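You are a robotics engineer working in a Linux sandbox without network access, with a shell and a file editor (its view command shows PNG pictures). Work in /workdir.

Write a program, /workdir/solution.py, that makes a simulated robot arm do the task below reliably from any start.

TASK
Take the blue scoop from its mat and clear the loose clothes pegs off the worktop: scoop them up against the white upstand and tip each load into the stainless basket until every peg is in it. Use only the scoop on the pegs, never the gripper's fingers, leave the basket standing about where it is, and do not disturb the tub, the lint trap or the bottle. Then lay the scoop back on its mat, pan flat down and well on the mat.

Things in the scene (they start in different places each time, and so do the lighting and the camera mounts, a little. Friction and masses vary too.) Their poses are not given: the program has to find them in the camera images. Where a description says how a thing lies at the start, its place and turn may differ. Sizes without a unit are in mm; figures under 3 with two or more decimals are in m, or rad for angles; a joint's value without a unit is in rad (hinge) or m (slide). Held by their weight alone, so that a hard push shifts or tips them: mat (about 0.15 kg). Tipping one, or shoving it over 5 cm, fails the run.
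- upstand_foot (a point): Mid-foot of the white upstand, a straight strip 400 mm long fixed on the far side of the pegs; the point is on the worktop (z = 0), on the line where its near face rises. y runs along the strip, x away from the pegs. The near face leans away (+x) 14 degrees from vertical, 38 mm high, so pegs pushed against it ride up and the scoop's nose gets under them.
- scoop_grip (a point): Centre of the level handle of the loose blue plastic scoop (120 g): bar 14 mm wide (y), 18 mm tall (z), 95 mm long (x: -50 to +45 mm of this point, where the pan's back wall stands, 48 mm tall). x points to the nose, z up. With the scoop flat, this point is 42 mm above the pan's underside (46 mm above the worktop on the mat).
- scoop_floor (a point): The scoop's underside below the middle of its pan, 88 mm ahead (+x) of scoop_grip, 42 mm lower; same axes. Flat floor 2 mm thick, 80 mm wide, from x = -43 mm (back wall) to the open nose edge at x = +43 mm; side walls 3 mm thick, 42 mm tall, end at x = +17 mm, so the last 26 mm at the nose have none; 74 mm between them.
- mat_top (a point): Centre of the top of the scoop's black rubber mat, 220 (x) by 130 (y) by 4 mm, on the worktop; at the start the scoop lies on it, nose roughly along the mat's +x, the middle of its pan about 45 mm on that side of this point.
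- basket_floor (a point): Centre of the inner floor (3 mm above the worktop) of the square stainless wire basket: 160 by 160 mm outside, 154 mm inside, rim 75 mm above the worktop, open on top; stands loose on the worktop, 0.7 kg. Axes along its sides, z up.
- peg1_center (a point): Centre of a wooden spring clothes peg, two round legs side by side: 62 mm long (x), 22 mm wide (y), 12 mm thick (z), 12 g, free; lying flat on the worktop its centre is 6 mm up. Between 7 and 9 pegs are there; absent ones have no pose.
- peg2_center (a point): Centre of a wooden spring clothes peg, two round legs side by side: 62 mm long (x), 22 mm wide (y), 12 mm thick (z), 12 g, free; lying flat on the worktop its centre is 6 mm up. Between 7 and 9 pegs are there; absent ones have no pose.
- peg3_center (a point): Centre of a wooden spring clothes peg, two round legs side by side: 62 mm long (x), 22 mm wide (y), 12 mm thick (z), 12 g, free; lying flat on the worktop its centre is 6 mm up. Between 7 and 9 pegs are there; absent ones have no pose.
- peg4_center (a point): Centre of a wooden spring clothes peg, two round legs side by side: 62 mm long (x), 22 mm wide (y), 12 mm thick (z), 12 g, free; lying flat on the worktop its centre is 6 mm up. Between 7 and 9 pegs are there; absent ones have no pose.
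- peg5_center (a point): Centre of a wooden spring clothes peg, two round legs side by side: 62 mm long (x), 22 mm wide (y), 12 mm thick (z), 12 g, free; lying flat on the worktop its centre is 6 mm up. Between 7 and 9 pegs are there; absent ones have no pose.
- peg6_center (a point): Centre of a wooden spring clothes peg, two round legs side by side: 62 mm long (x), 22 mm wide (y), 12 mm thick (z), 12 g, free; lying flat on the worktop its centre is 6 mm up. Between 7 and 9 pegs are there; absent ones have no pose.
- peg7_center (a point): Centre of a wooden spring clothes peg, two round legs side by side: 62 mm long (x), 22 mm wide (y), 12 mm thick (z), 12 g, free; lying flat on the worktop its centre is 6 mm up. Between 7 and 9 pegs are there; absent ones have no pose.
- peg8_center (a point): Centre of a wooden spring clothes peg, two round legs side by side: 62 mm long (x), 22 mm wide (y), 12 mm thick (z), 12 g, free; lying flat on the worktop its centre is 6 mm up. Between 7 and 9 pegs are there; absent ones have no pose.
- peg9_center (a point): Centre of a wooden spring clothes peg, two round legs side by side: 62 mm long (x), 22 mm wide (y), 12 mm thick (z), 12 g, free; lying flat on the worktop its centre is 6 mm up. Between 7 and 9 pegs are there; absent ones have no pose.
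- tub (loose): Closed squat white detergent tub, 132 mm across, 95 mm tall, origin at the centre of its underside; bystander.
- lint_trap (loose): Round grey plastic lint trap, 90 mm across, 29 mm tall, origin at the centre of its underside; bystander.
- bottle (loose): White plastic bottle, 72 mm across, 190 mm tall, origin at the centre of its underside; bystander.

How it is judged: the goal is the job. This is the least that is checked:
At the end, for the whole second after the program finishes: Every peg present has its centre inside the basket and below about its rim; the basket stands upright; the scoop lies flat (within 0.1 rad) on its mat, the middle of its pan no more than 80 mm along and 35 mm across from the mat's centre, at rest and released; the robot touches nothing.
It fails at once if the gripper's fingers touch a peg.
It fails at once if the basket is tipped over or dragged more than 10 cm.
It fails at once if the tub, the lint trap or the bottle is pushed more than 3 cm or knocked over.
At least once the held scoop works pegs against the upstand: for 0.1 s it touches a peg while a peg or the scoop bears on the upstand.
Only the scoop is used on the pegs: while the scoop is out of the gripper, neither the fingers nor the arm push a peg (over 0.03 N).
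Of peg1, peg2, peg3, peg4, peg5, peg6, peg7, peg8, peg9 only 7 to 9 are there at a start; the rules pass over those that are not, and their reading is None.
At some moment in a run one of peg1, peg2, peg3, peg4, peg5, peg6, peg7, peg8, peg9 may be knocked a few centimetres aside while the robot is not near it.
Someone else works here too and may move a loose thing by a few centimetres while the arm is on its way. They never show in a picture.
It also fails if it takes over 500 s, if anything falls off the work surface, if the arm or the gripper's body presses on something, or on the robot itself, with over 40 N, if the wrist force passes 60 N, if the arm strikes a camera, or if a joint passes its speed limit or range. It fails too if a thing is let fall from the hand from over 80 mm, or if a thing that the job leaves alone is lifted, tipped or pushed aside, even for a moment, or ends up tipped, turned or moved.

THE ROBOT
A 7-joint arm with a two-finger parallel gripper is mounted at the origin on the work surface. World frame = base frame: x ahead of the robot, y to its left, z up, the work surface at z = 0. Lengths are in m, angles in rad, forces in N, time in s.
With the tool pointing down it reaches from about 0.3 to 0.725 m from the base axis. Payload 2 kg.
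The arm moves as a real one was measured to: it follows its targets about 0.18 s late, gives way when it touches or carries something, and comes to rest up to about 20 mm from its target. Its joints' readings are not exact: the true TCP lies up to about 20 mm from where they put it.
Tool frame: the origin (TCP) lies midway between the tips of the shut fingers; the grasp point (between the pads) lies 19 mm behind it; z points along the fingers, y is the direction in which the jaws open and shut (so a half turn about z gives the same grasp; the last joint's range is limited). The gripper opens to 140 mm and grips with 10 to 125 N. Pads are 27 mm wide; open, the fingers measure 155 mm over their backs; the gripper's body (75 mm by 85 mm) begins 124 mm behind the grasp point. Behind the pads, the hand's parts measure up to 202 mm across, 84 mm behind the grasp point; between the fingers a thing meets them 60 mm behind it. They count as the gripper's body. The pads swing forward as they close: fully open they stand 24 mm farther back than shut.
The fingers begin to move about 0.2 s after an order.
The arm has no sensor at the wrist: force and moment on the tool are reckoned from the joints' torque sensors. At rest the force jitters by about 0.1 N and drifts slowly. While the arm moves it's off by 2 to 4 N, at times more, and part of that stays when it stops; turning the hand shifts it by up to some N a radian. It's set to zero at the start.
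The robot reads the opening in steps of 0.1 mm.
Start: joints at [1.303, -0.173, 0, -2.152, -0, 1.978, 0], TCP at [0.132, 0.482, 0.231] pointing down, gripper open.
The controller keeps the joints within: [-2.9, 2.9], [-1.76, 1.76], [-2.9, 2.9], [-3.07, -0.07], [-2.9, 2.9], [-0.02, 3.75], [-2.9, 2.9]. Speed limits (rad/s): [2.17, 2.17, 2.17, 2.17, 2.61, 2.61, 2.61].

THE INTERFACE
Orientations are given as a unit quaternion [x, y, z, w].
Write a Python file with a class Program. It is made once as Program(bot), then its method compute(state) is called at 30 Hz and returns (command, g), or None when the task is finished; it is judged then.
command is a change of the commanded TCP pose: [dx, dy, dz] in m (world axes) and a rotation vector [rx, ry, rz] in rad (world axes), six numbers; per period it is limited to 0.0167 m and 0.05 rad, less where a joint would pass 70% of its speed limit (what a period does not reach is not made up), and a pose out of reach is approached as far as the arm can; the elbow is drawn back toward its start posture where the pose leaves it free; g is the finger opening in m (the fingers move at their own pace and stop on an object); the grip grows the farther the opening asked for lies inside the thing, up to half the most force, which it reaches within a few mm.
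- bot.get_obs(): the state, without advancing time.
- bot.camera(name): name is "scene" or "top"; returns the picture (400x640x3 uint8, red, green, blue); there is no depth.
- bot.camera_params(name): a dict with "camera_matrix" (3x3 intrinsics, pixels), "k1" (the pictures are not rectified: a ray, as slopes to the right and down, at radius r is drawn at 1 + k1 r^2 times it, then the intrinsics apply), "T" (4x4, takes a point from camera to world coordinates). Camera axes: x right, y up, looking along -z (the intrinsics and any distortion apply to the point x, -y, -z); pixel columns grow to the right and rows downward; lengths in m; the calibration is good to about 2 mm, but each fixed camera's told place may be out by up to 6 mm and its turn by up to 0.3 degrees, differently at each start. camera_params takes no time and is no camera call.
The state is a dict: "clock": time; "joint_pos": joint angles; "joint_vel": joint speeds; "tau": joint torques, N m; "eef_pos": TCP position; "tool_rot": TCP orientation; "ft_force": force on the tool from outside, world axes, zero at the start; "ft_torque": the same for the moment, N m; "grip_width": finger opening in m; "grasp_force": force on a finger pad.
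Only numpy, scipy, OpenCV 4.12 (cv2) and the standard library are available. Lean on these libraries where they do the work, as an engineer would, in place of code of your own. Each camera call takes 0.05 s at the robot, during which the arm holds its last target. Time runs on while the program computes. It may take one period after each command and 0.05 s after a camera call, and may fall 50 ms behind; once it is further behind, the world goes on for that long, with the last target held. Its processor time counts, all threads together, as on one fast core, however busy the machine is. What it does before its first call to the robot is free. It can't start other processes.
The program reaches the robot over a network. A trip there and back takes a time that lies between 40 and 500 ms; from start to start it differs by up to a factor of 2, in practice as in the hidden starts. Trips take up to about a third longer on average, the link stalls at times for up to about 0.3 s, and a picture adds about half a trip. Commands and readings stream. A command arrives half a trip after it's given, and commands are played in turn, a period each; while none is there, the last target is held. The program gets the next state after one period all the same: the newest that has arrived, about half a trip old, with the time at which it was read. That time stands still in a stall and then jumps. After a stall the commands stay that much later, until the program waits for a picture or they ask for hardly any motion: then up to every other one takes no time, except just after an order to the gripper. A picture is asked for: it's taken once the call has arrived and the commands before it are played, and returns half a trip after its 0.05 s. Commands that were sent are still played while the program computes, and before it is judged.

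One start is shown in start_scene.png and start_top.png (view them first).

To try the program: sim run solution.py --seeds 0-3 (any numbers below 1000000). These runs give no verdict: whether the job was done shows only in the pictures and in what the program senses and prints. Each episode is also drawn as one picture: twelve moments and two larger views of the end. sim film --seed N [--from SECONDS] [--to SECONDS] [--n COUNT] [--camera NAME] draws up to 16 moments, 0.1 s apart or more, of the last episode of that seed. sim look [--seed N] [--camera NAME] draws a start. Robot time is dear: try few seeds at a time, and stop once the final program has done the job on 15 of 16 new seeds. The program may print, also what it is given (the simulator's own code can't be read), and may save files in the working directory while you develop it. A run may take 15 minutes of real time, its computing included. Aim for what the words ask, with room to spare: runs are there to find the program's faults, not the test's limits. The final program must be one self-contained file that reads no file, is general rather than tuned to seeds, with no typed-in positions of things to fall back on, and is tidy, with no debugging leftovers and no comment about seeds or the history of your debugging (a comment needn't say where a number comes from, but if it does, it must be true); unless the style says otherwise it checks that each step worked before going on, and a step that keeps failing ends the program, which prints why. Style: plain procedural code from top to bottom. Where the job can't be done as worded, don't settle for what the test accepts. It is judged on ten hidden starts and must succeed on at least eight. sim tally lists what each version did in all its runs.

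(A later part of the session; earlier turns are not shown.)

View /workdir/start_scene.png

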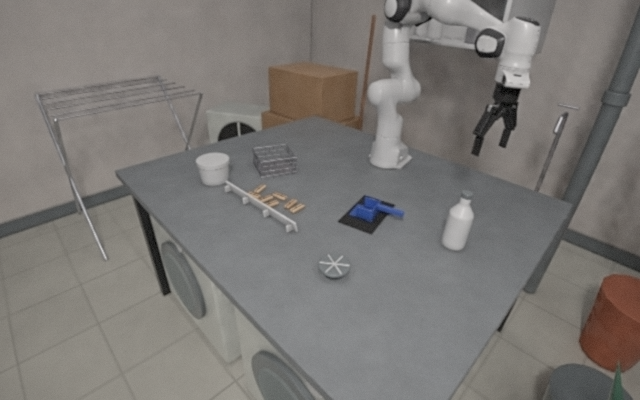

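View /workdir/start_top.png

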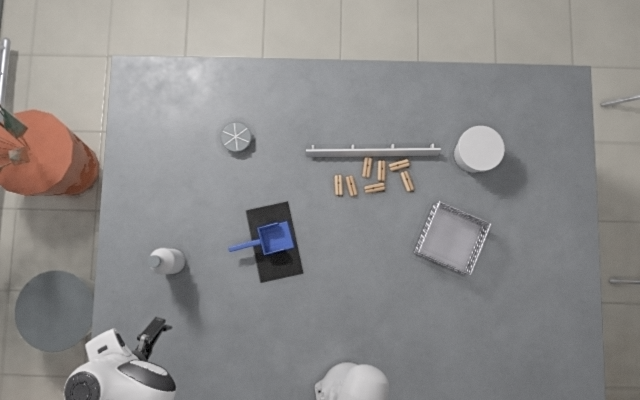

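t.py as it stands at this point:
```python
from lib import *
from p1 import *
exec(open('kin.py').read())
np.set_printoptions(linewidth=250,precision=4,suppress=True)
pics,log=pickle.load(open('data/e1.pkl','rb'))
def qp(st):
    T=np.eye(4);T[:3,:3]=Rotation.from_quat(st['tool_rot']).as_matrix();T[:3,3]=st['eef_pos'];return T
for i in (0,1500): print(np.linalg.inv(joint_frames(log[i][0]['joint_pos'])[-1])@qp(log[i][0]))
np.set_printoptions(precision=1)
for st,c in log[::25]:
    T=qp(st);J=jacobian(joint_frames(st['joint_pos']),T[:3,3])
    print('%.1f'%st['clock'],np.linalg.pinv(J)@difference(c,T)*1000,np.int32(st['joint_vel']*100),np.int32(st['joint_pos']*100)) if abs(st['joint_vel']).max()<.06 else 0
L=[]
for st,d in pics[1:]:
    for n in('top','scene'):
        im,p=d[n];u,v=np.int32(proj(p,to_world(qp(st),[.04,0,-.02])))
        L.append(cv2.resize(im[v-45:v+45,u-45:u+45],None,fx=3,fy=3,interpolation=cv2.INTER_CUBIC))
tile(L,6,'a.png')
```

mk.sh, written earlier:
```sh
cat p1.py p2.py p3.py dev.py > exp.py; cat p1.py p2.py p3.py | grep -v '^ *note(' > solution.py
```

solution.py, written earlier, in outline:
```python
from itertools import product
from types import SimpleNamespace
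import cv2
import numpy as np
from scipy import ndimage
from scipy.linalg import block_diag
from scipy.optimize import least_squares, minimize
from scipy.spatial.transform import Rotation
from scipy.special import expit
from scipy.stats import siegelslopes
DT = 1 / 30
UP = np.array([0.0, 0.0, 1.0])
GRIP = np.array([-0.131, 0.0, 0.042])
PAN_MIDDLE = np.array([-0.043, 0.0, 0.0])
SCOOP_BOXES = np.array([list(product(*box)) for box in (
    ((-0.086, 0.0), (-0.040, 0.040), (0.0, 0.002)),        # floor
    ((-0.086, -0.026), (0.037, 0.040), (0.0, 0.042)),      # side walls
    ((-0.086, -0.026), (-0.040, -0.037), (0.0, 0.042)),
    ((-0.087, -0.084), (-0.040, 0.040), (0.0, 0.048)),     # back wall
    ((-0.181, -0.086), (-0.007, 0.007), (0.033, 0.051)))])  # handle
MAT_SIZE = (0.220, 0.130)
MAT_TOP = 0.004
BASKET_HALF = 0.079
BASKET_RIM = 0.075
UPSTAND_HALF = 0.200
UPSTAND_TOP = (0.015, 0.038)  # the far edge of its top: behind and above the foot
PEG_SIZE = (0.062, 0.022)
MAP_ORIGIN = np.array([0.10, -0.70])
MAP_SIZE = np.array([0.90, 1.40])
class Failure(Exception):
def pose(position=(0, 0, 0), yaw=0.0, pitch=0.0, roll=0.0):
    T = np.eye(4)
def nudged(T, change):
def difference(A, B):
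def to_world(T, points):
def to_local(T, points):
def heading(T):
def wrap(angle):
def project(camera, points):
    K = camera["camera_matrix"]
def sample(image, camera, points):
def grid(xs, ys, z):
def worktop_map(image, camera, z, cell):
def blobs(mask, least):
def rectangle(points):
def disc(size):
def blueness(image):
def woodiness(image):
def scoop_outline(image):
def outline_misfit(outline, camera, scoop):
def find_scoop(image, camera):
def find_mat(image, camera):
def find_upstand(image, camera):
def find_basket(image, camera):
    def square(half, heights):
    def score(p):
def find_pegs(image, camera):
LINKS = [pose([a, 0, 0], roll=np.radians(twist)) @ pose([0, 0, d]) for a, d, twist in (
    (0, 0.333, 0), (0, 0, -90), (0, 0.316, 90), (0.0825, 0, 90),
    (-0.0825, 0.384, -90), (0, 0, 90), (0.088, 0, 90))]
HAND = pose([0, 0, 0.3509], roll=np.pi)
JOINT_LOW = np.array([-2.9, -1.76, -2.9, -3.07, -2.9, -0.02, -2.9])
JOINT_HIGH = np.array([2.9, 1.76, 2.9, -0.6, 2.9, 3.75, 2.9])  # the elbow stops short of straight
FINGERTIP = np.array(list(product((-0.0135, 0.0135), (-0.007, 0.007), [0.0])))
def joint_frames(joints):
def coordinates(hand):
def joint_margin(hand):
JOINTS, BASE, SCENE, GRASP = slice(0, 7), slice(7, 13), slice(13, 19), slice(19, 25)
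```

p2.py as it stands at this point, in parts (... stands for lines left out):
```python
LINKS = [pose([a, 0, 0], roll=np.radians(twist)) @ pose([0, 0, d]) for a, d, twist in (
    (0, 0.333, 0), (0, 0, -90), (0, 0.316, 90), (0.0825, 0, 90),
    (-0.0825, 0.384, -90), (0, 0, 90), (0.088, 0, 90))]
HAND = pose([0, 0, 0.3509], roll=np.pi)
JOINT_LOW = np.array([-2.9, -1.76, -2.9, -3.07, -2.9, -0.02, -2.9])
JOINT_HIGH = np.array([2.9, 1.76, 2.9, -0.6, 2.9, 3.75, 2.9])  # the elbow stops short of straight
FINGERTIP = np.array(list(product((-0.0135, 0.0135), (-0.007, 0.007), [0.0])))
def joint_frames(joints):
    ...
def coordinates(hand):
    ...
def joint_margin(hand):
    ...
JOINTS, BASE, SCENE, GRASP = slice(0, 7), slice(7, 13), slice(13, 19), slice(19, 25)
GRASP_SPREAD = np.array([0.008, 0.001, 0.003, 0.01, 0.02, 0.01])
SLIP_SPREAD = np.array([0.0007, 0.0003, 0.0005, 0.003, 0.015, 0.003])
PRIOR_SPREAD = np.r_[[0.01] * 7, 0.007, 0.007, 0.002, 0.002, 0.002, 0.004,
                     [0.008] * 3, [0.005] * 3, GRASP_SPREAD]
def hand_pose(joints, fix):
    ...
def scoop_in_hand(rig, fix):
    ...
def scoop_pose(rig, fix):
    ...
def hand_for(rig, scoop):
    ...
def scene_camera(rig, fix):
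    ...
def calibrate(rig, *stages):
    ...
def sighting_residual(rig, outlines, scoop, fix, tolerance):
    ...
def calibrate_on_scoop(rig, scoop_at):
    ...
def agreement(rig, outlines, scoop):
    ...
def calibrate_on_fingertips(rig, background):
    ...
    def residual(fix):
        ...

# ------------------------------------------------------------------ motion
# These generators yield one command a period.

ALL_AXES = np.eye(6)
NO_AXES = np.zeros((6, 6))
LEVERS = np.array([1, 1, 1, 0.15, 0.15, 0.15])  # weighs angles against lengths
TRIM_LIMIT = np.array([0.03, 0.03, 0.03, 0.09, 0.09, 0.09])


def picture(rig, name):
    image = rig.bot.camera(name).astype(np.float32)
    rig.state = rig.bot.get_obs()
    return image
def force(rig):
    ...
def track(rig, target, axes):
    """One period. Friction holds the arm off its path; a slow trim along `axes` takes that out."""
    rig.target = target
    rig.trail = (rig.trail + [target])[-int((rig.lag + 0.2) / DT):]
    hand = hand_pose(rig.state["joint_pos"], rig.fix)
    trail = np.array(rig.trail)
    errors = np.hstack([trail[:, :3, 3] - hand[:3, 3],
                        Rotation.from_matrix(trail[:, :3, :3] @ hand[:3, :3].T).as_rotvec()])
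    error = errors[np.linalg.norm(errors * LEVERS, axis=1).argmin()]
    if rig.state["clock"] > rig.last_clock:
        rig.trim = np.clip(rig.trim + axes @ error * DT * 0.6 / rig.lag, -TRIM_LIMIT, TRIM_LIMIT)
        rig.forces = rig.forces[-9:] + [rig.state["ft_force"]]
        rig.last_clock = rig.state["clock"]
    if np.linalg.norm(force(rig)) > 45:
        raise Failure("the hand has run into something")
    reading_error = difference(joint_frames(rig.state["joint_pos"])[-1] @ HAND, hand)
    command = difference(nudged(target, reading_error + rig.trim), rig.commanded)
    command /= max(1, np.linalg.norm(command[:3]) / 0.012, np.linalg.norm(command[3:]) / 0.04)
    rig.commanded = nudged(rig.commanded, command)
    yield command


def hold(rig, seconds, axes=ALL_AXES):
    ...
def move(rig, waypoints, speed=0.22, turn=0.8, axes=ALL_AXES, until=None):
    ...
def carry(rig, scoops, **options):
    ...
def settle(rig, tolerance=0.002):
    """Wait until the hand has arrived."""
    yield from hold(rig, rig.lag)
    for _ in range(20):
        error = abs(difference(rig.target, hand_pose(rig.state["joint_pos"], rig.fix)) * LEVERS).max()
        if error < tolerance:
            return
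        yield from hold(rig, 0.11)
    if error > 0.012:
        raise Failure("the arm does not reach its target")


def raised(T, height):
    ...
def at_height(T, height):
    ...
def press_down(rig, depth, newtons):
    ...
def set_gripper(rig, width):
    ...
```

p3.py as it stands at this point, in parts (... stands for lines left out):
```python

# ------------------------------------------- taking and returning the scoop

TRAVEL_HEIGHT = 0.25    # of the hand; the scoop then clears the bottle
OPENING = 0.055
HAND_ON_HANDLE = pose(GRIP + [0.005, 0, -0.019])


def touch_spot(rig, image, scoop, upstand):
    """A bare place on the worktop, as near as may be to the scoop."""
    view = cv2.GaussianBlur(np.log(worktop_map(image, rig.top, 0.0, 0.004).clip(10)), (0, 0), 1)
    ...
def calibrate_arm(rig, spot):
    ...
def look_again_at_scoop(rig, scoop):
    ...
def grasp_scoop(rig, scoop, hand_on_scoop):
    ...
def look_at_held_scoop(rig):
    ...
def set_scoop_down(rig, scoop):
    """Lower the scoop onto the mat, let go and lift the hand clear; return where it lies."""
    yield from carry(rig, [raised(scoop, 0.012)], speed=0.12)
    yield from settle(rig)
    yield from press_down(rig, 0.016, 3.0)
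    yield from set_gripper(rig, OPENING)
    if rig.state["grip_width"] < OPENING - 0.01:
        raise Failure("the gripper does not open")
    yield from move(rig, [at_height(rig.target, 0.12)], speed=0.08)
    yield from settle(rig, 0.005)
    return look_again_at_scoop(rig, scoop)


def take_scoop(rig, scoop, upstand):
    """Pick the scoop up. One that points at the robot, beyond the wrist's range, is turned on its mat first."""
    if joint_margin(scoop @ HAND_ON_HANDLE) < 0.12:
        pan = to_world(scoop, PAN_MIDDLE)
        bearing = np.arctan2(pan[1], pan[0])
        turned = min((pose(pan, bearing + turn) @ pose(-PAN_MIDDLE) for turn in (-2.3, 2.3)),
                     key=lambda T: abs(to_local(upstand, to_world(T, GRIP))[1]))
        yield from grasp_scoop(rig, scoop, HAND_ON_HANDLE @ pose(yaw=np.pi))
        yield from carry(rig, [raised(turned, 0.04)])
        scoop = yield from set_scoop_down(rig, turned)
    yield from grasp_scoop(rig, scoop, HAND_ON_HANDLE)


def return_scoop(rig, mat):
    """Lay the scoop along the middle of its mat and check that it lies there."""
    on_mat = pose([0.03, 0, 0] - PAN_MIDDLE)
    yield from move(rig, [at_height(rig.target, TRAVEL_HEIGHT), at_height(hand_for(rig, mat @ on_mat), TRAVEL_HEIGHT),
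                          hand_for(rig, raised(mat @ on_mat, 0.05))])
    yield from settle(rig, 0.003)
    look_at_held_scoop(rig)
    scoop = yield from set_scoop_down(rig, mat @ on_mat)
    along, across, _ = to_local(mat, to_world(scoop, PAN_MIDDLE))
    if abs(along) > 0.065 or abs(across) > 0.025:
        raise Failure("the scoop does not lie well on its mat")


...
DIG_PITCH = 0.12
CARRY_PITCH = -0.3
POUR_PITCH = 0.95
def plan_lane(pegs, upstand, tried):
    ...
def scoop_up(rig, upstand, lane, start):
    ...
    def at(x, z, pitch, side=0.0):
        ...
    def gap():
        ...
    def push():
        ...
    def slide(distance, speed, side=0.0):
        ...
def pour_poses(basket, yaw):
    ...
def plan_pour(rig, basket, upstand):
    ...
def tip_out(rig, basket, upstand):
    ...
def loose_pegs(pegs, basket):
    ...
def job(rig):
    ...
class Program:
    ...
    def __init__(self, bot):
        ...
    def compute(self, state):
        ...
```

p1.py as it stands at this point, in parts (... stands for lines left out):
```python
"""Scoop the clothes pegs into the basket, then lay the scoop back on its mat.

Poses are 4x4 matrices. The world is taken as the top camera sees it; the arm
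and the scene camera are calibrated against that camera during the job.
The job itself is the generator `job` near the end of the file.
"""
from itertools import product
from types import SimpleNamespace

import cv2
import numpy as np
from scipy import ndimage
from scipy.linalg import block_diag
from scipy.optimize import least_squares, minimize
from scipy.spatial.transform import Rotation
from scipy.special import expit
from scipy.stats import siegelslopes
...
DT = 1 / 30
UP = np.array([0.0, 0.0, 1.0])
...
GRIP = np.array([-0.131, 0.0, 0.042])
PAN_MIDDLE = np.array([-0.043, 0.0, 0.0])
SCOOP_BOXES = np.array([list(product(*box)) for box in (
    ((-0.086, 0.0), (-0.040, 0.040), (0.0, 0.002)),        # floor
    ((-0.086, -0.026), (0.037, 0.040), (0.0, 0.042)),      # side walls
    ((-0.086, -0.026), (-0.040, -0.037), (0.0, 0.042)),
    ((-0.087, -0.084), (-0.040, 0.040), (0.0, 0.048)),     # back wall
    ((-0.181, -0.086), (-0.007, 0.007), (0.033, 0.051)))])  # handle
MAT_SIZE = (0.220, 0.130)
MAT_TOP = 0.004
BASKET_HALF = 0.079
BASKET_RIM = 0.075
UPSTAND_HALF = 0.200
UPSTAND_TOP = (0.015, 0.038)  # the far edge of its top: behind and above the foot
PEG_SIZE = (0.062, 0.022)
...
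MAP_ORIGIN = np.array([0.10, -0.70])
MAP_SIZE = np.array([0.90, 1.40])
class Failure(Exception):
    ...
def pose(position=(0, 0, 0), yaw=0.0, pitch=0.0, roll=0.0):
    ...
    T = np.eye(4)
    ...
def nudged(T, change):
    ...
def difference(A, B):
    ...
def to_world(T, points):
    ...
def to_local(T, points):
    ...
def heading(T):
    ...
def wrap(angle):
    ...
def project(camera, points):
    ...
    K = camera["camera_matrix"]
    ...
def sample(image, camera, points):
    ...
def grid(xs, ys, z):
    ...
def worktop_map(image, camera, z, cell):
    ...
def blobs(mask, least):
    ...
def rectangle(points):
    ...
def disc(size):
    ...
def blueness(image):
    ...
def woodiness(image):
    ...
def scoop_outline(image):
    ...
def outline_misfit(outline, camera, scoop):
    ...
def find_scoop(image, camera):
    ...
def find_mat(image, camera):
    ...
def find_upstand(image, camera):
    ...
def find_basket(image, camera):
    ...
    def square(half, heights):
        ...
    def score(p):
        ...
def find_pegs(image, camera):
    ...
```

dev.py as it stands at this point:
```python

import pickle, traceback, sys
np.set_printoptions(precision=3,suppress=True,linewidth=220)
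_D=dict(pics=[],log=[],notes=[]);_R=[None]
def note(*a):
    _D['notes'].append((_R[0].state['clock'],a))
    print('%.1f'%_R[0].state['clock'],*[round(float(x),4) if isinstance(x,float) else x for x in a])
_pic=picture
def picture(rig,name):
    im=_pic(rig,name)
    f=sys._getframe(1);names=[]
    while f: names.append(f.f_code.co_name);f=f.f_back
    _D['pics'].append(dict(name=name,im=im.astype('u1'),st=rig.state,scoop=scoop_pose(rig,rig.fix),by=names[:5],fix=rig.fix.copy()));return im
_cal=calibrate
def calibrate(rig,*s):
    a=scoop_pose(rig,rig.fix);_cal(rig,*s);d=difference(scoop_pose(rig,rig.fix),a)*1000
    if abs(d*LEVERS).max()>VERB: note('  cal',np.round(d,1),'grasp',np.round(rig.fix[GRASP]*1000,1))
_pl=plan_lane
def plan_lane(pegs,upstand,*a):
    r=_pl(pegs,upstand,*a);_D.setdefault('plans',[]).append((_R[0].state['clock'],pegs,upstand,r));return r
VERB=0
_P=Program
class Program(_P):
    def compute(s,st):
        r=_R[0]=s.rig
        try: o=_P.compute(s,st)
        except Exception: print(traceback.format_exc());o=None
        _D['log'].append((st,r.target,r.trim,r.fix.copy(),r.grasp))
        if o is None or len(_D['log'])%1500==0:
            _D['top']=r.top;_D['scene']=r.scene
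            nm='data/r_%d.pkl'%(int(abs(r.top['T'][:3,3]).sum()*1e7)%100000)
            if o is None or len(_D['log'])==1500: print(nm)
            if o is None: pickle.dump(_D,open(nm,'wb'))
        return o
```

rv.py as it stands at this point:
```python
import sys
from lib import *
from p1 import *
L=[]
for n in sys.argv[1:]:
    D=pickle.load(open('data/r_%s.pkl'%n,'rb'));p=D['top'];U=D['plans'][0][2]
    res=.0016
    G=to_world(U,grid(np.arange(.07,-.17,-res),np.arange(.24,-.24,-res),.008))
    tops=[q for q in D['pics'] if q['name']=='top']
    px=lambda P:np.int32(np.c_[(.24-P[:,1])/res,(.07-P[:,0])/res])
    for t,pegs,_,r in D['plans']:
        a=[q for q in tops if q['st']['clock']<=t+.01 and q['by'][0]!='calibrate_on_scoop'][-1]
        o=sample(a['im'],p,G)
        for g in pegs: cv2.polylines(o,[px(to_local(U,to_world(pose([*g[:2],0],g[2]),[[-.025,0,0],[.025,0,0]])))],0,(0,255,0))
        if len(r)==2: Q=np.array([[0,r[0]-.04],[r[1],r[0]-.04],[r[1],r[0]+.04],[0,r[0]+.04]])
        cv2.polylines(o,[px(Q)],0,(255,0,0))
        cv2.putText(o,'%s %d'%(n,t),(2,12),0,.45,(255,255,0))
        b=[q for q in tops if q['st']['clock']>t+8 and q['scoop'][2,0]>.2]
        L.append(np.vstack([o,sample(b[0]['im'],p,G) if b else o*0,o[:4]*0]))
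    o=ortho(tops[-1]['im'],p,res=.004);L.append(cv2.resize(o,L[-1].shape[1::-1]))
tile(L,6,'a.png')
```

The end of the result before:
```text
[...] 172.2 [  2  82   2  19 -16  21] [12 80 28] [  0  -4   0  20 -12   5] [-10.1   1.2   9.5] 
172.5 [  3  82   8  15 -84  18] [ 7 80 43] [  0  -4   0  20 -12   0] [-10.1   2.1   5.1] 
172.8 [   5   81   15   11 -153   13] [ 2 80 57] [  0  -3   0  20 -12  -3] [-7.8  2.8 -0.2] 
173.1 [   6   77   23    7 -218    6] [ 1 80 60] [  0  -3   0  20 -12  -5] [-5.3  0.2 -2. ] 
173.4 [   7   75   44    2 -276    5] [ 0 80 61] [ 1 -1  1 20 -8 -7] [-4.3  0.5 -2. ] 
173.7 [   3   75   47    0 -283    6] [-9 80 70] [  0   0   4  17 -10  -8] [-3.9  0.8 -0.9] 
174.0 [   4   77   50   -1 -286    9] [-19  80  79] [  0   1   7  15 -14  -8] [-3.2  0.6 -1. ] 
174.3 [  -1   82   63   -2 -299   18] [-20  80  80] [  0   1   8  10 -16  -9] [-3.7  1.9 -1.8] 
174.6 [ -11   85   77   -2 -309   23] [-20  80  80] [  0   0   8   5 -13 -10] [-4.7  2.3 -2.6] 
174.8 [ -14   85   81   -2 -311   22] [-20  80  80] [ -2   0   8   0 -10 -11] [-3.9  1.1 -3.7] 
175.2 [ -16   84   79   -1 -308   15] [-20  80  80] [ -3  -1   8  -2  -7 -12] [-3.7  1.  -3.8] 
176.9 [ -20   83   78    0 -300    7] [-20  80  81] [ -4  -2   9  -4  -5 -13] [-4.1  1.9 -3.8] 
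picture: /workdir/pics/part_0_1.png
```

```bash
cd /workdir; cat > t.py <<'E'
import pickle
from solution import *
np.set_printoptions(precision=3,suppress=True,linewidth=200)
D=pickle.load(open('data/r_29331.pkl','rb'))
last=-9
for st,tg,tr,fix,g in D['log']:
    v=abs(st['joint_vel'])/[2.17,2.17,2.17,2.17,2.61,2.61,2.61]
    if v.max()>.5 and st['clock']>last+.3: last=st['clock'];print(last,v,st['joint_pos'],tr)
print(np.abs([l[2] for l in D['log']]).max(0), fix*1000)
for q in D['pics']:
    if q['name']=='top':
        o=[]
        for f in(find_basket,find_mat):
            try: b=f(q['im'].astype('f4'),D['top']);o+=[b[:2,3],round(heading(b),2)]
            except Failure as e:o+=[e]
        print(q['st']['clock'],q['by'][:3],*o)
E
python3 t.py
```

```text
16.0667 [0.057 0.147 0.11  0.185 0.    0.032 0.508] [ 0.618 -0.123  0.05  -2.438 -0.001  2.356  0.369] [-0.003  0.002  0.003 -0.005  0.018 -0.009]
71.2833 [0.151 0.35  0.104 0.502 0.056 0.288 0.004] [-0.86   0.702 -0.018 -1.19   0.446  1.247  0.619] [ 0.008 -0.     0.002  0.    -0.013  0.014]
74.6917 [0.11  0.48  0.001 0.508 0.118 0.362 0.001] [-0.965  0.522  0.223 -1.197  0.293  1.413  0.768] [-0.017  0.015  0.002  0.049  0.039  0.007]
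75.1583 [0.068 0.17  0.    0.517 0.051 0.185 0.023] [-0.853  0.171  0.223 -1.8    0.17   1.78   0.805] [-0.027  0.021 -0.008  0.074  0.056  0.011]
109.5 [0.135 0.352 0.1   0.503 0.051 0.281 0.022] [-0.887  0.73   0.009 -1.156  0.44   1.218  0.625] [ 0.008  0.     0.002 -0.004 -0.013  0.013]
112.7583 [0.108 0.478 0.001 0.502 0.116 0.365 0.001] [-0.978  0.552  0.22  -1.19   0.3    1.356  0.764] [-0.016  0.014  0.008  0.046  0.034  0.008]
148.325 [0.141 0.354 0.099 0.501 0.052 0.286 0.013] [-0.878  0.717 -0.005 -1.175  0.439  1.228  0.62 ] [ 0.008 -0.     0.002 -0.002 -0.011  0.014]
151.5333 [0.102 0.467 0.002 0.504 0.102 0.308 0.002] [-0.975  0.552  0.216 -1.191  0.299  1.356  0.761] [-0.016  0.014  0.007  0.048  0.035  0.008]
151.85 [0.113 0.317 0.001 0.634 0.099 0.318 0.041] [-0.904  0.287  0.216 -1.59   0.214  1.626  0.766] [-0.027  0.019 -0.004  0.09   0.052  0.011]
185.8917 [0.148 0.354 0.113 0.506 0.049 0.279 0.03 ] [-0.869  0.739 -0.023 -1.139  0.454  1.202  0.614] [ 0.008  0.     0.002 -0.004 -0.012  0.014]
189.05 [0.104 0.453 0.001 0.506 0.114 0.368 0.   ] [-0.97   0.562  0.206 -1.198  0.304  1.343  0.759] [-0.015  0.013  0.008  0.043  0.032  0.007]
189.3583 [0.12  0.351 0.001 0.626 0.105 0.313 0.048] [-0.893  0.286  0.206 -1.576  0.213  1.625  0.767] [-0.027  0.018 -0.002  0.09   0.049  0.01 ]
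221.4 [0.159 0.349 0.116 0.505 0.053 0.284 0.025] [-0.852  0.726 -0.044 -1.156  0.457  1.212  0.607] [ 0.008 -0.     0.002  0.006 -0.011  0.014]
224.6333 [0.116 0.475 0.    0.509 0.122 0.365 0.   ] [-0.953  0.522  0.2   -1.217  0.292  1.398  0.757] [-0.015  0.013  0.005  0.044  0.033  0.003]
[0.029 0.021 0.013 0.09  0.056 0.09 ] [ 6.953  5.54   5.587 -4.543 13.991 -6.451 -0.97  -8.87  10.353 -0.108 -0.307  0.417  1.113  0.325 13.779  9.806 -0.633  0.918 -1.257 -3.437  0.131 -0.375  8.441 15.716 -3.959]
0.375 ['<genexpr>', 'job', 'compute'] [ 0.453 -0.37 ] 1.12 [0.392 0.41 ] -0.05
0.9083 ['<genexpr>', 'job', 'compute'] [ 0.454 -0.37 ] 1.12 [0.392 0.409] -0.05
1.4583 ['<genexpr>', 'job', 'compute'] [ 0.454 -0.369] 1.12 [0.392 0.41 ] -0.05
2.425 ['calibrate_on_scoop', 'job', 'compute'] [ 0.454 -0.37 ] 1.12 [0.392 0.41 ] -0.05
19.5667 ['look_again_at_scoop', 'grasp_scoop', 'take_scoop'] [ 0.454 -0.369] 1.11 the mat is not to be seen
24.5583 ['look_again_at_scoop', 'grasp_scoop', 'take_scoop'] [ 0.454 -0.369] 1.11 the mat is not to be seen
30.4583 ['calibrate_on_scoop', 'look_at_held_scoop', 'grasp_scoop'] [ 0.454 -0.37 ] 1.12 the mat is not to be seen
33.25 ['job', 'compute', 'compute'] [ 0.454 -0.369] 1.12 [0.392 0.407] -0.06
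38.35 ['calibrate_on_scoop', 'look_at_held_scoop', 'job'] [ 0.453 -0.369] 1.11 [0.392 0.41 ] -0.05
43.5667 ['calibrate_on_scoop', 'look_at_held_scoop', 'scoop_up'] [ 0.453 -0.37 ] 1.12 [0.392 0.41 ] -0.05
62.3917 ['calibrate_on_scoop', 'look_at_held_scoop', 'job'] [ 0.454 -0.37 ] 1.12 [0.392 0.409] -0.05
67.475 ['calibrate_on_scoop', 'look_at_held_scoop', 'tip_out'] [ 0.452 -0.375] 1.2 [0.392 0.41 ] -0.05
73.0417 ['tip_out', 'job', 'compute'] [ 0.454 -0.37 ] 1.1 [0.392 0.409] -0.05
80.9917 ['calibrate_on_scoop', 'look_at_held_scoop', 'scoop_up'] [ 0.453 -0.37 ] 1.12 [0.392 0.41 ] -0.05
99.6167 ['calibrate_on_scoop', 'look_at_held_scoop', 'job'] [ 0.453 -0.369] 1.11 [0.392 0.41 ] -0.05
105.5833 ['calibrate_on_scoop', 'look_at_held_scoop', 'tip_out'] [ 0.452 -0.374] 1.16 [0.392 0.41 ] -0.05
111.2 ['tip_out', 'job', 'compute'] [ 0.454 -0.368] 1.11 [0.392 0.41 ] -0.05
119.2083 ['calibrate_on_scoop', 'look_at_held_scoop', 'scoop_up'] [ 0.453 -0.369] 1.12 [0.392 0.409] -0.05
138.5667 ['calibrate_on_scoop', 'look_at_held_scoop', 'job'] [ 0.453 -0.369] 1.11 [0.392 0.41 ] -0.05
144.4 ['calibrate_on_scoop', 'look_at_held_scoop', 'tip_out'] [ 0.453 -0.375] 1.17 [0.392 0.41 ] -0.05
150.0 ['tip_out', 'job', 'compute'] [ 0.453 -0.369] 1.1 [0.392 0.409] -0.05
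158.2083 ['calibrate_on_scoop', 'look_at_held_scoop', 'scoop_up'] [ 0.453 -0.369] 1.12 [0.392 0.41 ] -0.05
176.0 ['calibrate_on_scoop', 'look_at_held_scoop', 'job'] [ 0.453 -0.37 ] 1.12 [0.392 0.41 ] -0.05
182.0417 ['calibrate_on_scoop', 'look_at_held_scoop', 'tip_out'] [ 0.453 -0.372] 1.16 [0.392 0.409] -0.05
187.5333 ['tip_out', 'job', 'compute'] [ 0.454 -0.37 ] 1.1 [0.392 0.409] -0.05
195.9333 ['calibrate_on_scoop', 'look_at_held_scoop', 'scoop_up'] [ 0.453 -0.37 ] 1.13 [0.392 0.41 ] -0.05
211.25 ['calibrate_on_scoop', 'look_at_held_scoop', 'job'] [ 0.453 -0.37 ] 1.12 [0.392 0.399] -0.06
217.3833 ['calibrate_on_scoop', 'look_at_held_scoop', 'tip_out'] [ 0.453 -0.37 ] 1.11 [0.392 0.41 ] -0.05
223.0667 ['tip_out', 'job', 'compute'] [ 0.452 -0.368] 1.11 [0.392 0.41 ] -0.05
232.7667 ['calibrate_on_scoop', 'look_at_held_scoop', 'return_scoop'] [ 0.453 -0.37 ] 1.13 the mat is not to be seen
244.0417 ['look_again_at_scoop', 'set_scoop_down', 'return_scoop'] [ 0.453 -0.369] 1.12 [0.386 0.409] -0.04
```

```bash
cd /workdir; python3 - <<'E'
s=open('p2.py').read()
s=s.replace("TRIM_LIMIT = np.array([0.03, 0.03, 0.03, 0.09, 0.09, 0.09])","TRIM_LIMIT = 0.035 / LEVERS")
s=s.replace("(rig.lag + 0.2) / DT","(rig.lag + 0.4) / DT")
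s=s.replace("axis=1).argmin()]\n","axis=1).argmin()].clip(-0.006 / LEVERS, 0.006 / LEVERS)\n")
s=s.replace("for _ in range(20):\n        error","for _ in range(40):\n        error")
open('p2.py','w').write(s)
s=open('p3.py').read()
a=s.index('def return_scoop');b=s.index('class Program')
s=s[:a]+'''def return_scoop(rig, mat, upstand):
    """Lay the scoop along the middle of its mat, stand back and check that it lies there."""
    for _ in range(3):
        place = mat @ pose([0.03, 0, 0] - PAN_MIDDLE)
        hand = hand_for(rig, place)
        yield from move(rig, [at_height(rig.target, TRAVEL_HEIGHT), at_height(hand, TRAVEL_HEIGHT), raised(hand, 0.04)])
        yield from settle(rig, 0.005)
        look_at_held_scoop(rig)
        yield from set_scoop_down(rig, place)
        yield from move(rig, [at_height(rig.target, 0.2), upstand @ pose([-0.2, 0, TRAVEL_HEIGHT])])
        yield from hold(rig, 0.4)
        image = picture(rig, "top")
        scoop, mat = find_scoop(image, rig.top), find_mat(image, rig.top)
        along, across, _ = to_local(mat, to_world(scoop, PAN_MIDDLE))
        note('LAID', along, across)
        if abs(along) < 0.062 and abs(across) < 0.02:
            return
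        yield from take_scoop(rig, scoop, upstand)
    raise Failure("the scoop does not come to lie well on its mat")


# ----------------------------------------------------------------- scooping

DIG_PITCH = 0.12
LIFT_PITCH = -0.25
CRADLE_PITCH = -0.55
LANE_LIMIT = UPSTAND_HALF - 0.02
# The outermost points of the scoop and of the fingers on its handle.
SCOOP_EXTREMES = np.vstack([SCOOP_BOXES.reshape(-1, 3), GRIP + list(product((-0.02, 0.02), (-0.03, 0.03), [-0.02]))])


def pegs_in_frame(pegs, frame):
    """Centres and half extents of the pegs along a level frame's x and y."""
    x, y, _ = to_local(frame, np.c_[pegs[:, :2], np.zeros(len(pegs))]).T
    along, across = (abs(f(pegs[:, 2] - heading(frame))) for f in (np.cos, np.sin))
    return x, y, 0.026 * along + 0.005 * across + 0.006, 0.026 * across + 0.005 * along + 0.006


def loose_pegs(rig, image, basket):
    pegs = find_pegs(image, rig.top)
    x, y, _, _ = pegs_in_frame(pegs, basket)
    return pegs[np.maximum(abs(x), abs(y)) > BASKET_HALF + 0.004]


def landing_pitch(rig, landing, basket):
    """The flattest pitch at which the nose can be set down here; None if there is none."""
    for pitch in np.arange(DIG_PITCH, 0.65, 0.08):
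        scoop = landing @ pose(pitch=pitch)
        points = to_local(basket, to_world(scoop, SCOOP_EXTREMES))
        hits = (abs(points[:, :2]).max(1) < BASKET_HALF + 0.012) & (points[:, 2] < BASKET_RIM + 0.012)
        if not hits.any() and joint_margin(hand_for(rig, scoop)) > 0.15:
            return pitch
    return None


def plan_stroke(rig, pegs, upstand, basket, fruitless):
    """The lane that takes the most pegs whole and clips the fewest: its end, length and landing pitch."""
    x, y, half_x, half_y = pegs_in_frame(pegs[pegs_in_frame(pegs, upstand)[0] < 0.012], upstand)
    lanes = np.arange(-LANE_LIMIT, LANE_LIMIT + 0.001, 0.002)
    offset = abs(y - lanes[:, None])
    caught = expit((0.040 - offset - half_y) / 0.004)
    clipped = 1 - caught - expit((offset - half_y - 0.038) / 0.003)
    outward = (y - lanes[:, None]) * y > 0  # a clipped peg there is shoved toward the upstand's end
    score = (caught * (1 - 2 * offset) - clipped * (0.2 + 25 * half_x + 8 * outward * abs(y))).sum(1)
    score -= 3 * (1 - caught.max(1, initial=0))
    for end in fruitless:
        score -= np.exp(-((lanes - to_local(upstand, end[:3, 3])[1]) / 0.006) ** 2)
    for i in np.argsort(-score):
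        if (offset[i] < 0.02).any():
            length = 0.018 - (x - half_x)[offset[i] - half_y < 0.055].min()
            end = upstand @ pose([0, lanes[i], 0])
            pitch = landing_pitch(rig, end @ pose([-length, 0, 0]), basket)
            if pitch:
                return end, length, pitch
    return None


def steering(lane):
    """Trim axes for sliding along a lane: sideways, roll and yaw. The rest stays compliant."""
    sideways = np.outer(lane[:3, 1], lane[:3, 1])
    return block_diag(sideways, np.eye(3) - sideways)


def land_nose(rig, scoop):
    """Press the nose lightly on the worktop. Return the force read before contact, or None if it met a peg."""
    yield from carry(rig, [at_height(scoop, 0.12), at_height(scoop, 0.02)], turn=0.7)
    yield from settle(rig, 0.0025)
    free = force(rig)
    yield from press_down(rig, 0.027, 2.0)
    note('down', force(rig) - free, scoop_pose(rig, rig.fix)[2, 3])
    if abs(scoop_pose(rig, rig.fix)[2, 3]) > 0.005:
        look_at_held_scoop(rig)
    if scoop_pose(rig, rig.fix)[2, 3] > 0.007:
        yield from carry(rig, [at_height(scoop, 0.1)])
        return None
    calibrate(rig, lambda fix: [scoop_pose(rig, fix)[2, 3] / 0.0015])
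    return free


def scoop_up(rig, end, length, pitch):
    """Slide the nose along a lane until it bears on the upstand, then lift it up the face."""
    def nose():
        return to_local(end, scoop_pose(rig, rig.fix)[:3, 3])[0]

    def push():
        return (free - force(rig)) @ end[:3, 0]

    def slide(x, speed, side=0.0, limit=14.0):
        yield from carry(rig, [end @ pose([x, side, depth], pitch=DIG_PITCH)], speed=speed, turn=0.25,
                         axes=steering(end), until=lambda: push() > limit)

    free = yield from land_nose(rig, end @ pose([-length, 0, 0], pitch=pitch))
    if free is None:
        return
    depth = (rig.target @ scoop_in_hand(rig, rig.fix))[2, 3]
    yield from slide(0.013, 0.04)
    for side in (0.008, -0.008, 0.0, None):
        yield from hold(rig, rig.lag, steering(end))
        note('pushed', nose(), push(), force(rig) - free)
        if nose() > -0.004 or side is None:
            break
        # A peg is jammed: ease off, shift sideways and come again.
        yield from slide(nose() - 0.012, 0.05, side, np.inf)
        yield from hold(rig, rig.lag, steering(end))
        yield from slide(0.016, 0.03, side)
    x = nose() + 0.004
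    yield from carry(rig, [end @ pose([x, 0, 0.006], pitch=0.04), end @ pose([x + 0.006, 0, 0.032], pitch=-0.18),
                           end @ pose([x - 0.004, 0, 0.06], pitch=LIFT_PITCH)],
                     speed=0.04, turn=0.25, axes=steering(end))


def wood_on_scoop(rig, image, xs):
    """The share of a strip across the pan that pegs cover."""
    points = to_world(scoop_pose(rig, rig.fix), grid(xs, np.arange(-0.032, 0.033, 0.004), 0.008))
    return (sample(woodiness(image), rig.top, points) > 0.0).mean()


def cradle(rig, upstand, basket):
    """Lean the scoop back over the pegs' patch so that its load slides in. True if it has one."""
    lane = np.clip(to_local(upstand, scoop_pose(rig, rig.fix)[:3, 3])[1], -0.09, 0.09)
    side = np.sign(to_local(upstand, basket[:3, 3])[1])
    for yaw in side * np.arange(0, 1.3, 0.15):  # turning aside keeps the wrist away from the shoulder
        level = upstand @ pose([-0.04, lane, 0.08], yaw)
        leaning = level @ pose(0.02 * UP, pitch=CRADLE_PITCH)
        if joint_margin(hand_for(rig, leaning)) > 0.2:
            break
    yield from carry(rig, [level @ pose(pitch=LIFT_PITCH), leaning], speed=0.12, turn=0.5)
    yield from hold(rig, 0.5)
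    image = look_at_held_scoop(rig)
    note('load', yaw, wood_on_scoop(rig, image, np.arange(-0.016, -0.003, 0.004)), wood_on_scoop(rig, image, np.arange(-0.08, -0.003, 0.004)))
    if wood_on_scoop(rig, image, np.arange(-0.016, -0.003, 0.004)) > 0.15:
        steady = rig.target
        for phase in np.linspace(0, 8 * np.pi, 48):
            yield from track(rig, steady @ pose([0.014 * np.sin(phase), 0, 0]), NO_AXES)
        note('shaken', picture(rig, "top").shape)
    return wood_on_scoop(rig, image, np.arange(-0.08, -0.003, 0.004)) > 0.04


# ------------------------------------------------------------------ tipping

def pour_poses(basket, yaw):
    """Poses of the scoop from arriving over the basket to tipped with its nose below the rim."""
    over = pose(basket[:3, 3], yaw)
    return [over @ pose([x, 0, z], pitch=pitch) for x, z, pitch in (
        (0.0, 0.14, LIFT_PITCH), (-0.01, 0.09, 0.2), (-0.02, 0.073, 0.55), (-0.024, 0.07, 0.95))]


def plan_pour(rig, basket, upstand):
    """The heading for tipping: the handle trails toward the pegs' side, and the joints have room."""
    away = basket[:2, 3] - to_world(upstand, [-0.25, 0, 0])[:2]
    options = []
    for turn in np.arange(-1.4, 1.41, 0.2):
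        yaw = np.arctan2(away[1], away[0]) + turn
        arriving, tipped = (joint_margin(hand_for(rig, scoop)) for scoop in pour_poses(basket, yaw)[::3])
        if min(arriving, tipped) > 0.2:
            options.append((min(tipped, 0.7) - 0.5 * abs(turn), yaw))
    if not options:
        raise Failure("the basket is out of reach")
    return max(options)[1]


def look_again_at_basket(rig, basket):
    """Someone may have shifted the basket. With the scoop over it, only a find nearby is believed."""
    with suppress(Failure):
        found = find_basket(picture(rig, "top"), rig.top)
        if np.linalg.norm(found[:3, 3] - basket[:3, 3]) < 0.08:
            return found
    note('BASKET LOST')
    return basket


def tip_out(rig, basket, upstand):
    """Tip the load into the basket. Return a top picture taken with the arm clear of the pegs' patch."""
    yaw = plan_pour(rig, basket, upstand)
    arrival = pour_poses(basket, yaw)[0]
    here = scoop_pose(rig, rig.fix)
    yield from carry(rig, [pose([*here[:2, 3], arrival[2, 3]], heading(here), LIFT_PITCH), arrival],
                     speed=0.16, turn=0.5)
    yield from hold(rig, 0.3)
    poses = pour_poses(look_again_at_basket(rig, basket), yaw)
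    yield from carry(rig, poses[:2], speed=0.14, turn=0.55)
    yield from carry(rig, poses[2:], speed=0.12, turn=0.45)
    yield from hold(rig, 0.8)
    image = picture(rig, "top")
    yield from carry(rig, [at_height(poses[2], 0.12), at_height(poses[1], 0.13)], turn=0.5)
    return image


# ------------------------------------------------------------------ the job

LAST_ROUND_STARTS = 400.0  # s; leaves time for that round and for returning the scoop


def job(rig):
    # Survey the worktop. The time the pictures take tells how slow the link is.
    started = rig.state["clock"]
    image = sum(picture(rig, "top") for _ in range(3)) / 3
    rig.lag = np.clip(0.25 + 0.75 * (rig.state["clock"] - started) / 3, 0.35, 1.1)
    scoop, mat = find_scoop(image, rig.top), find_mat(image, rig.top)
    upstand, basket = find_upstand(image, rig.top), find_basket(image, rig.top)
    note('lag', rig.lag, upstand[:2, 3], basket[:2, 3])

    # Calibrate the scene camera and the arm, and take the scoop.
    calibrate_on_scoop(rig, lambda fix: scoop)
    yield from calibrate_arm(rig, touch_spot(rig, image, scoop, upstand))
    yield from take_scoop(rig, scoop, upstand)
    aside = pose([*rig.target[:2, 3], TRAVEL_HEIGHT], np.arctan2(mat[1, 3], mat[0, 3]))
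    yield from move(rig, [at_height(rig.target, TRAVEL_HEIGHT), aside], turn=1.0)
    yield from hold(rig, 0.3)
    pegs = loose_pegs(rig, picture(rig, "top"), basket)
    yield from carry(rig, [upstand @ pose([-0.05, 0, 0.22]), upstand @ pose([-0.02, 0, 0.08], pitch=-0.15)])
    yield from hold(rig, 0.6)
    look_at_held_scoop(rig)

    # Scoop and tip until two views agree that no peg is left on the worktop or in the pan.
    fruitless, trouble = [], None
    while True:
        if not len(pegs):
            loaded = yield from cradle(rig, upstand, basket)
            image = picture(rig, "top")
            basket = find_basket(image, rig.top)
            pegs = pegs if loaded else loose_pegs(rig, image, basket)
            if not loaded and not len(pegs):
                break
        if len(fruitless) > 3 or rig.state["clock"] > LAST_ROUND_STARTS:
            trouble = "the scoop keeps coming up empty" if len(fruitless) > 3 else "time is running out"
            break
        if len(pegs):
            stroke = plan_stroke(rig, pegs, upstand, basket, fruitless)
            if stroke is None:
                trouble = "no peg lies where it can be scooped"
                break
            note('PEGS', len(pegs), to_local(upstand, stroke[0][:3, 3])[1], *stroke[1:])
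            fruitless.append(stroke[0])
            yield from scoop_up(rig, *stroke)
            yield from cradle(rig, upstand, basket)
        image = yield from tip_out(rig, basket, upstand)
        with suppress(Failure):
            basket = find_basket(image, rig.top)
        before, pegs = len(pegs), loose_pegs(rig, image, basket)
        if len(pegs) < before:
            fruitless.clear()

    with suppress(Failure):
        mat = find_mat(image, rig.top)
    yield from return_scoop(rig, mat, upstand)
    if trouble:
        raise Failure(f"{trouble}, with {len(pegs)} peg(s) left on the worktop")
    print("Done: no peg is left on the worktop, and the scoop is back on its mat.")


'''+s[b:]
s=s.replace('''lift the hand clear; return where it lies."""''','''lift the hand clear."""''')
s=s.replace('''    yield from move(rig, [at_height(rig.target, 0.12)], speed=0.08)
    yield from settle(rig, 0.005)
    return look_again_at_scoop(rig, scoop)
''','''    yield from move(rig, [at_height(rig.target, 0.1)], speed=0.08)
''')
s=s.replace("scoop = yield from set_scoop_down(rig, turned)","yield from set_scoop_down(rig, turned)\n        scoop = turned")
s=s.replace("OPENING = 0.055","OPENING = 0.05")
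open('p3.py','w').write(s)
s=open('p1.py').read()
s=s.replace("from itertools","from contextlib import suppress\nfrom itertools")
open('p1.py','w').write(s)
s=open('dev.py').read()
a=s.index('_pl=');b=s.index('_P=Program')
s=s[:a]+'''_pl=plan_stroke
def plan_stroke(rig,pegs,upstand,*a):
    r=_pl(rig,pegs,upstand,*a);_D.setdefault('plans',[]).append((_R[0].state['clock'],pegs,upstand,r));return r
VERB=3
'''+s[b:]
s=s.replace("if o is None or len(_D['log'])==1500: print(nm)","""if o is None:
                q=np.array([l[0]['joint_pos'] for l in _D['log']]);print(nm,'margin',np.minimum(q-JOINT_LOW,JOINT_HIGH-q).min(0),'trim',np.abs([l[2] for l in _D['log']]).max(0))""")
open('dev.py','w').write(s)
s=open('rv.py').read()
s=s.replace("if len(r)==2: Q=np.array([[0,r[0]-.04],[r[1],r[0]-.04],[r[1],r[0]+.04],[0,r[0]+.04]])\n        cv2.polylines(o,[px(Q)],0,(255,0,0))","if r: cv2.polylines(o,[px(to_local(U,to_world(r[0],[[0,-.04,0],[-r[1],-.04,0],[-r[1],.04,0],[0,.04,0]])))],0,(255,0,0))")
s=s.replace("L.append(np.vstack([o,sample(b[0]['im'],p,G) if b else o*0,o[:4]*0]))","""b=[q for q in b[:2] if q['scoop'][2,0]>.4]
        v=[sample(q['im'],p,to_world(q['scoop'],grid(np.linspace(.03,-.1,110),np.linspace(.09,-.09,150),.008))) for q in b]
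        L.append(np.vstack([o,np.hstack((v+[o[:110,:150]*0]*2)[:2]),o[:4]*0]))""")
s=s.replace("o=ortho(tops[-1]['im'],p,res=.004)","o=ortho(tops[-1]['im'],p,res=.004,y1=.6,x0=0,x1=1)")
open('rv.py','w').write(s)
E
sh mk.sh; time sim run exp.py --seeds 2-5
```

```text
seed 2: ran (192.91 s, 4.58 s of it while the program computed)
  peaks (forces smoothed over 0.04 s; joint_speed as a share of its limit): {'wrist_N': 20.25, 'joint_speed': 0.71}; upsets: ['peg8 knocked at 58.8 s', 'basket was moved 19 mm at 87.1 s']
  printed:
    1.9 lag 0.725 [0.707 0.022] [ 0.529 -0.437]
    16.8   cal [-1.1  0.5 -5.2 -1.3  9.7  0.7] grasp [0. 0. 0. 0. 0. 0.]
    51.8   cal [-8.6  5.3 -1.7  0.8  8.3 13. ] grasp [-4.7  0.1 -0.7 -0.8 17.6  1.8]
    51.8 PEGS 9 -0.084 0.1367 0.12
    59.5 down [-0.933  1.611  3.562] -0.0005
    64.6 pushed -0.0248 15.7392 [-15.685   1.312  13.549]
    70.0 pushed -0.0153 15.7424 [-15.715   1.013  12.459]
    75.1 pushed -0.0001 10.1772 [-9.975  2.693 10.543]
    81.3 load -0.0 0.1029 0.3647
    95.8 PEGS 7 0.092 0.1672 0.12
    106.0 down [-1.661  0.041  6.655] 0.0011
    111.8 pushed -0.0002 7.6244 [-7.342  3.464  7.481]
    118.0 load -0.0 0.7794 0.7029
    120.5 shaken (400, 640, 3)
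    134.9 PEGS 4 0.002 0.1347 0.12
    144.7 down [-2.118  2.978  2.156] -0.0006
    149.8 pushed 0.0002 10.2524 [-9.884  4.536  7.311]
    155.9 load -0.0 1.0 0.7029
    158.4 shaken (400, 640, 3)
    Stopped: the blue patch does not look like the scoop lying flat.
    data/r_66272.pkl margin [1.597 1.015 2.493 0.309 1.485 0.499 0.464] trim [0.015 0.012 0.035 0.062 0.094 0.035]
seed 3: ran (207.64 s, 5.17 s of it while the program computed)
  peaks (forces smoothed over 0.04 s; joint_speed as a share of its limit): {'wrist_N': 13.75, 'joint_speed': 0.69}; upsets: ['peg9 knocked at 37.5 s', 'basket was moved 25 mm at 75.0 s']
  printed:
    1.8 lag 0.7 [ 0.564 -0.068] [ 0.386 -0.393]
    17.1   cal [-6.1 -5.8 -4.6 -2.3 12.1 -4.3] grasp [0. 0. 0. 0. 0. 0.]
    51.3   cal [ -9.    6.5   1.2  -2.5 -10.9  10.2] grasp [-7.2  0.  -0.2  0.6 -4.5  1.7]
    51.3 PEGS 9 0.164 0.1823 0.12
    59.0 down [-4.958  0.059  9.714] 0.004
    65.3 pushed 0.0049 6.332 [-5.61   3.048  7.738]
    71.7 load -0.0 0.0 0.25
    84.5 PEGS 8 0.084 0.1319 0.12
    92.2 down [-0.239 -1.051  2.352] -0.0001
    97.2 pushed 0.0053 5.7531 [-5.37   2.064  7.701]
    103.2 load -0.0 0.1912 0.4294
    105.7 shaken (400, 640, 3)
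    118.0 PEGS 6 -0.106 0.1338 0.12
    125.8 down [0.266 1.282 2.901] -0.0002
    130.9 pushed 0.0038 6.1253 [-5.101  3.792  9.31 ]
    137.8 load -0.6 0.1176 0.4559
    149.1 PEGS 4 -0.038 0.1258 0.12
    156.6 down [-0.054 -0.815  4.369] 0.0011
    161.3 pushed -0.0018 9.6621 [-8.868  3.857  9.31 ]
    168.0 load -0.45 0.3824 0.6265
    170.5 shaken (400, 640, 3)
    189.1   cal [-4.3  1.3 -4.3  5.7 30.1  0.8] grasp [-7.8  0.6 -2.   6.8 40.2 -3.3]
    205.4 LAID 0.0264 0.005
    Stopped: no peg lies where it can be scooped, with 1 peg(s) left on the worktop.
    data/r_37690.pkl margin [1.597 1.102 2.131 0.162 1.586 0.723 0.398] trim [0.012 0.009 0.013 0.032 0.038 0.038]
seed 4: ran (212.87 s, 4.72 s of it while the program computed)
  peaks (forces smoothed over 0.04 s; joint_speed as a share of its limit): {'wrist_N': 19.13, 'joint_speed': 0.68}
  printed:
    1.6 lag 0.6396 [ 0.636 -0.014] [ 0.403 -0.307]
    14.9   cal [-9.9 -6.1 -5.8 -5.8 14.  -1.9] grasp [0. 0. 0. 0. 0. 0.]
    35.5   cal [ 1.4  8.5 -2.8  5.3  1.3 11.8] grasp [-4.2  0.6 -2.4 -0.2 10.9  3.2]
    43.8 PEGS 7 0.118 0.1404 0.12
    49.7 down [2.037 2.359 2.232] -0.0017
    54.8 pushed 0.0028 5.0711 [-3.458  4.303  2.497]
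    60.8   cal [-0.2 -3.6  3.1 -6.9 -9.4 -9.8] grasp [ -1.6   0.6  -1.6   1.1 -17.5   4.2]
    60.8 load -0.0 0.0 0.2265
    72.9 PEGS 6 0.002 0.1418 0.12
    83.0 down [0.386 1.186 2.649] 0.001
    88.1 pushed -0.0309 12.3881 [-9.25   9.    10.754]
    93.8 pushed -0.031 16.8749 [-14.663   8.369  11.34 ]
    99.6 pushed -0.0221 10.9936 [-9.732  5.114  9.78 ]
    104.9 pushed 0.0023 4.5159 [-2.939  4.098  5.752]
    110.8 load -0.0 0.7206 0.6471
    113.2 shaken (400, 640, 3)
    125.1 PEGS 3 0.064 0.1386 0.12
    132.8 down [0.059 0.327 5.277] 0.0018
    137.9 pushed 0.0037 5.6748 [-4.978  2.727  4.42 ]
    143.7 load -0.0 0.0 0.2441
    156.0 PEGS 2 -0.078 0.1331 0.12
    162.8 down [-0.639  2.335  4.62 ] 0.0017
    167.8 pushed 0.0033 9.4701 [-7.84   5.431  6.812]
    173.6 load -0.0 0.7353 0.4029
    175.9 shaken (400, 640, 3)
    193.4 load -0.0 0.0 0.0
    200.5   cal [-1.3  1.2 -3.4  7.5 20.3  1. ] grasp [-1.4  0.9 -2.3  9.5 29.9  3.6]
    211.0 LAID 0.0303 0.0002
    Done: no peg is left on the worktop, and the scoop is back on its mat.
    data/r_42752.pkl margin [1.597 1.016 1.986 0.078 1.615 0.551 1.013] trim [0.014 0.009 0.013 0.027 0.035 0.032]
seed 5: ran (207.37 s, 4.33 s of it while the program computed)
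  peaks (forces smoothed over 0.04 s; joint_speed as a share of its limit): {'wrist_N': 27.78, 'joint_speed': 0.71}; upsets: ['peg8 knocked at 63.0 s']
  printed:
    1.3 lag 0.5854 [0.672 0.07 ] [0.468 0.461]
    15.5   cal [-11.1   2.5  -4.7   5.   13.8  -1.6] grasp [0. 0. 0. 0. 0. 0.]
    33.9   cal [ 2.8 11.2 -1.8  5.3  6.7 14. ] grasp [-3.9  0.2 -0.6  0.1 12.3  1.4]
    41.5 PEGS 9 -0.076 0.1378 0.12
    48.4 down [-0.544  2.012  3.153] -0.0015
    53.4 pushed -0.0003 7.6832 [-7.627 -0.952  6.908]
    59.1 load 0.0 0.8529 0.6882
    61.5 shaken (400, 640, 3)
    75.4 PEGS 6 0.108 0.1268 0.12
    84.7 down [-0.43   1.185  2.786] 0.0003
    89.4 pushed 0.0009 6.2774 [-6.363  0.604  5.893]
    95.2   cal [ 3.6 -4.7  0.6 -4.8  0.3 -6.4] grasp [-2.9 -0.  -0.1  2.1  0.1  6.7]
    95.2 load 0.0 0.4265 0.3471
    97.6 shaken (400, 640, 3)
    111.7 PEGS 4 0.04 0.1329 0.12
    120.3 down [-0.701 -0.222  3.06 ] 0.0005
    124.6 pushed -0.0544 22.0616 [-22.072  -0.946  18.212]
    130.1 pushed -0.0546 18.6524 [-18.824   0.907  14.678]
    136.5 pushed -0.0155 12.6311 [-12.57   -1.244  11.516]
    141.4 pushed -0.0051 9.8549 [-10.155   2.677  10.435]
    147.3 load 0.0 0.0 0.2176
    161.4 PEGS 3 0.098 0.0793 0.12
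    172.8 down [-1.307 -1.256  4.979] -0.0003
    176.3 pushed 0.0017 5.9091 [-5.697 -2.503  8.958]
    182.0 load 0.0 0.0 0.2088
    196.5 PEGS 2 -0.038 0.0391 0.12
    Stopped: the arm does not reach its target.
    data/r_57912.pkl margin [1.597 0.897 2.363 0.284 1.525 0.516 1.016] trim [0.025 0.015 0.035 0.077 0.103 0.059]
seed 2 drawn, picture: /workdir/pics/film_18_2.png
seed 3 drawn, picture: /workdir/pics/film_18_3.png
seed 4 drawn, picture: /workdir/pics/film_18_4.png
seed 5 drawn, picture: /workdir/pics/film_18_5.png
4 run

real	4m10.348s
user	0m0.031s
sys	0m0.000s
```

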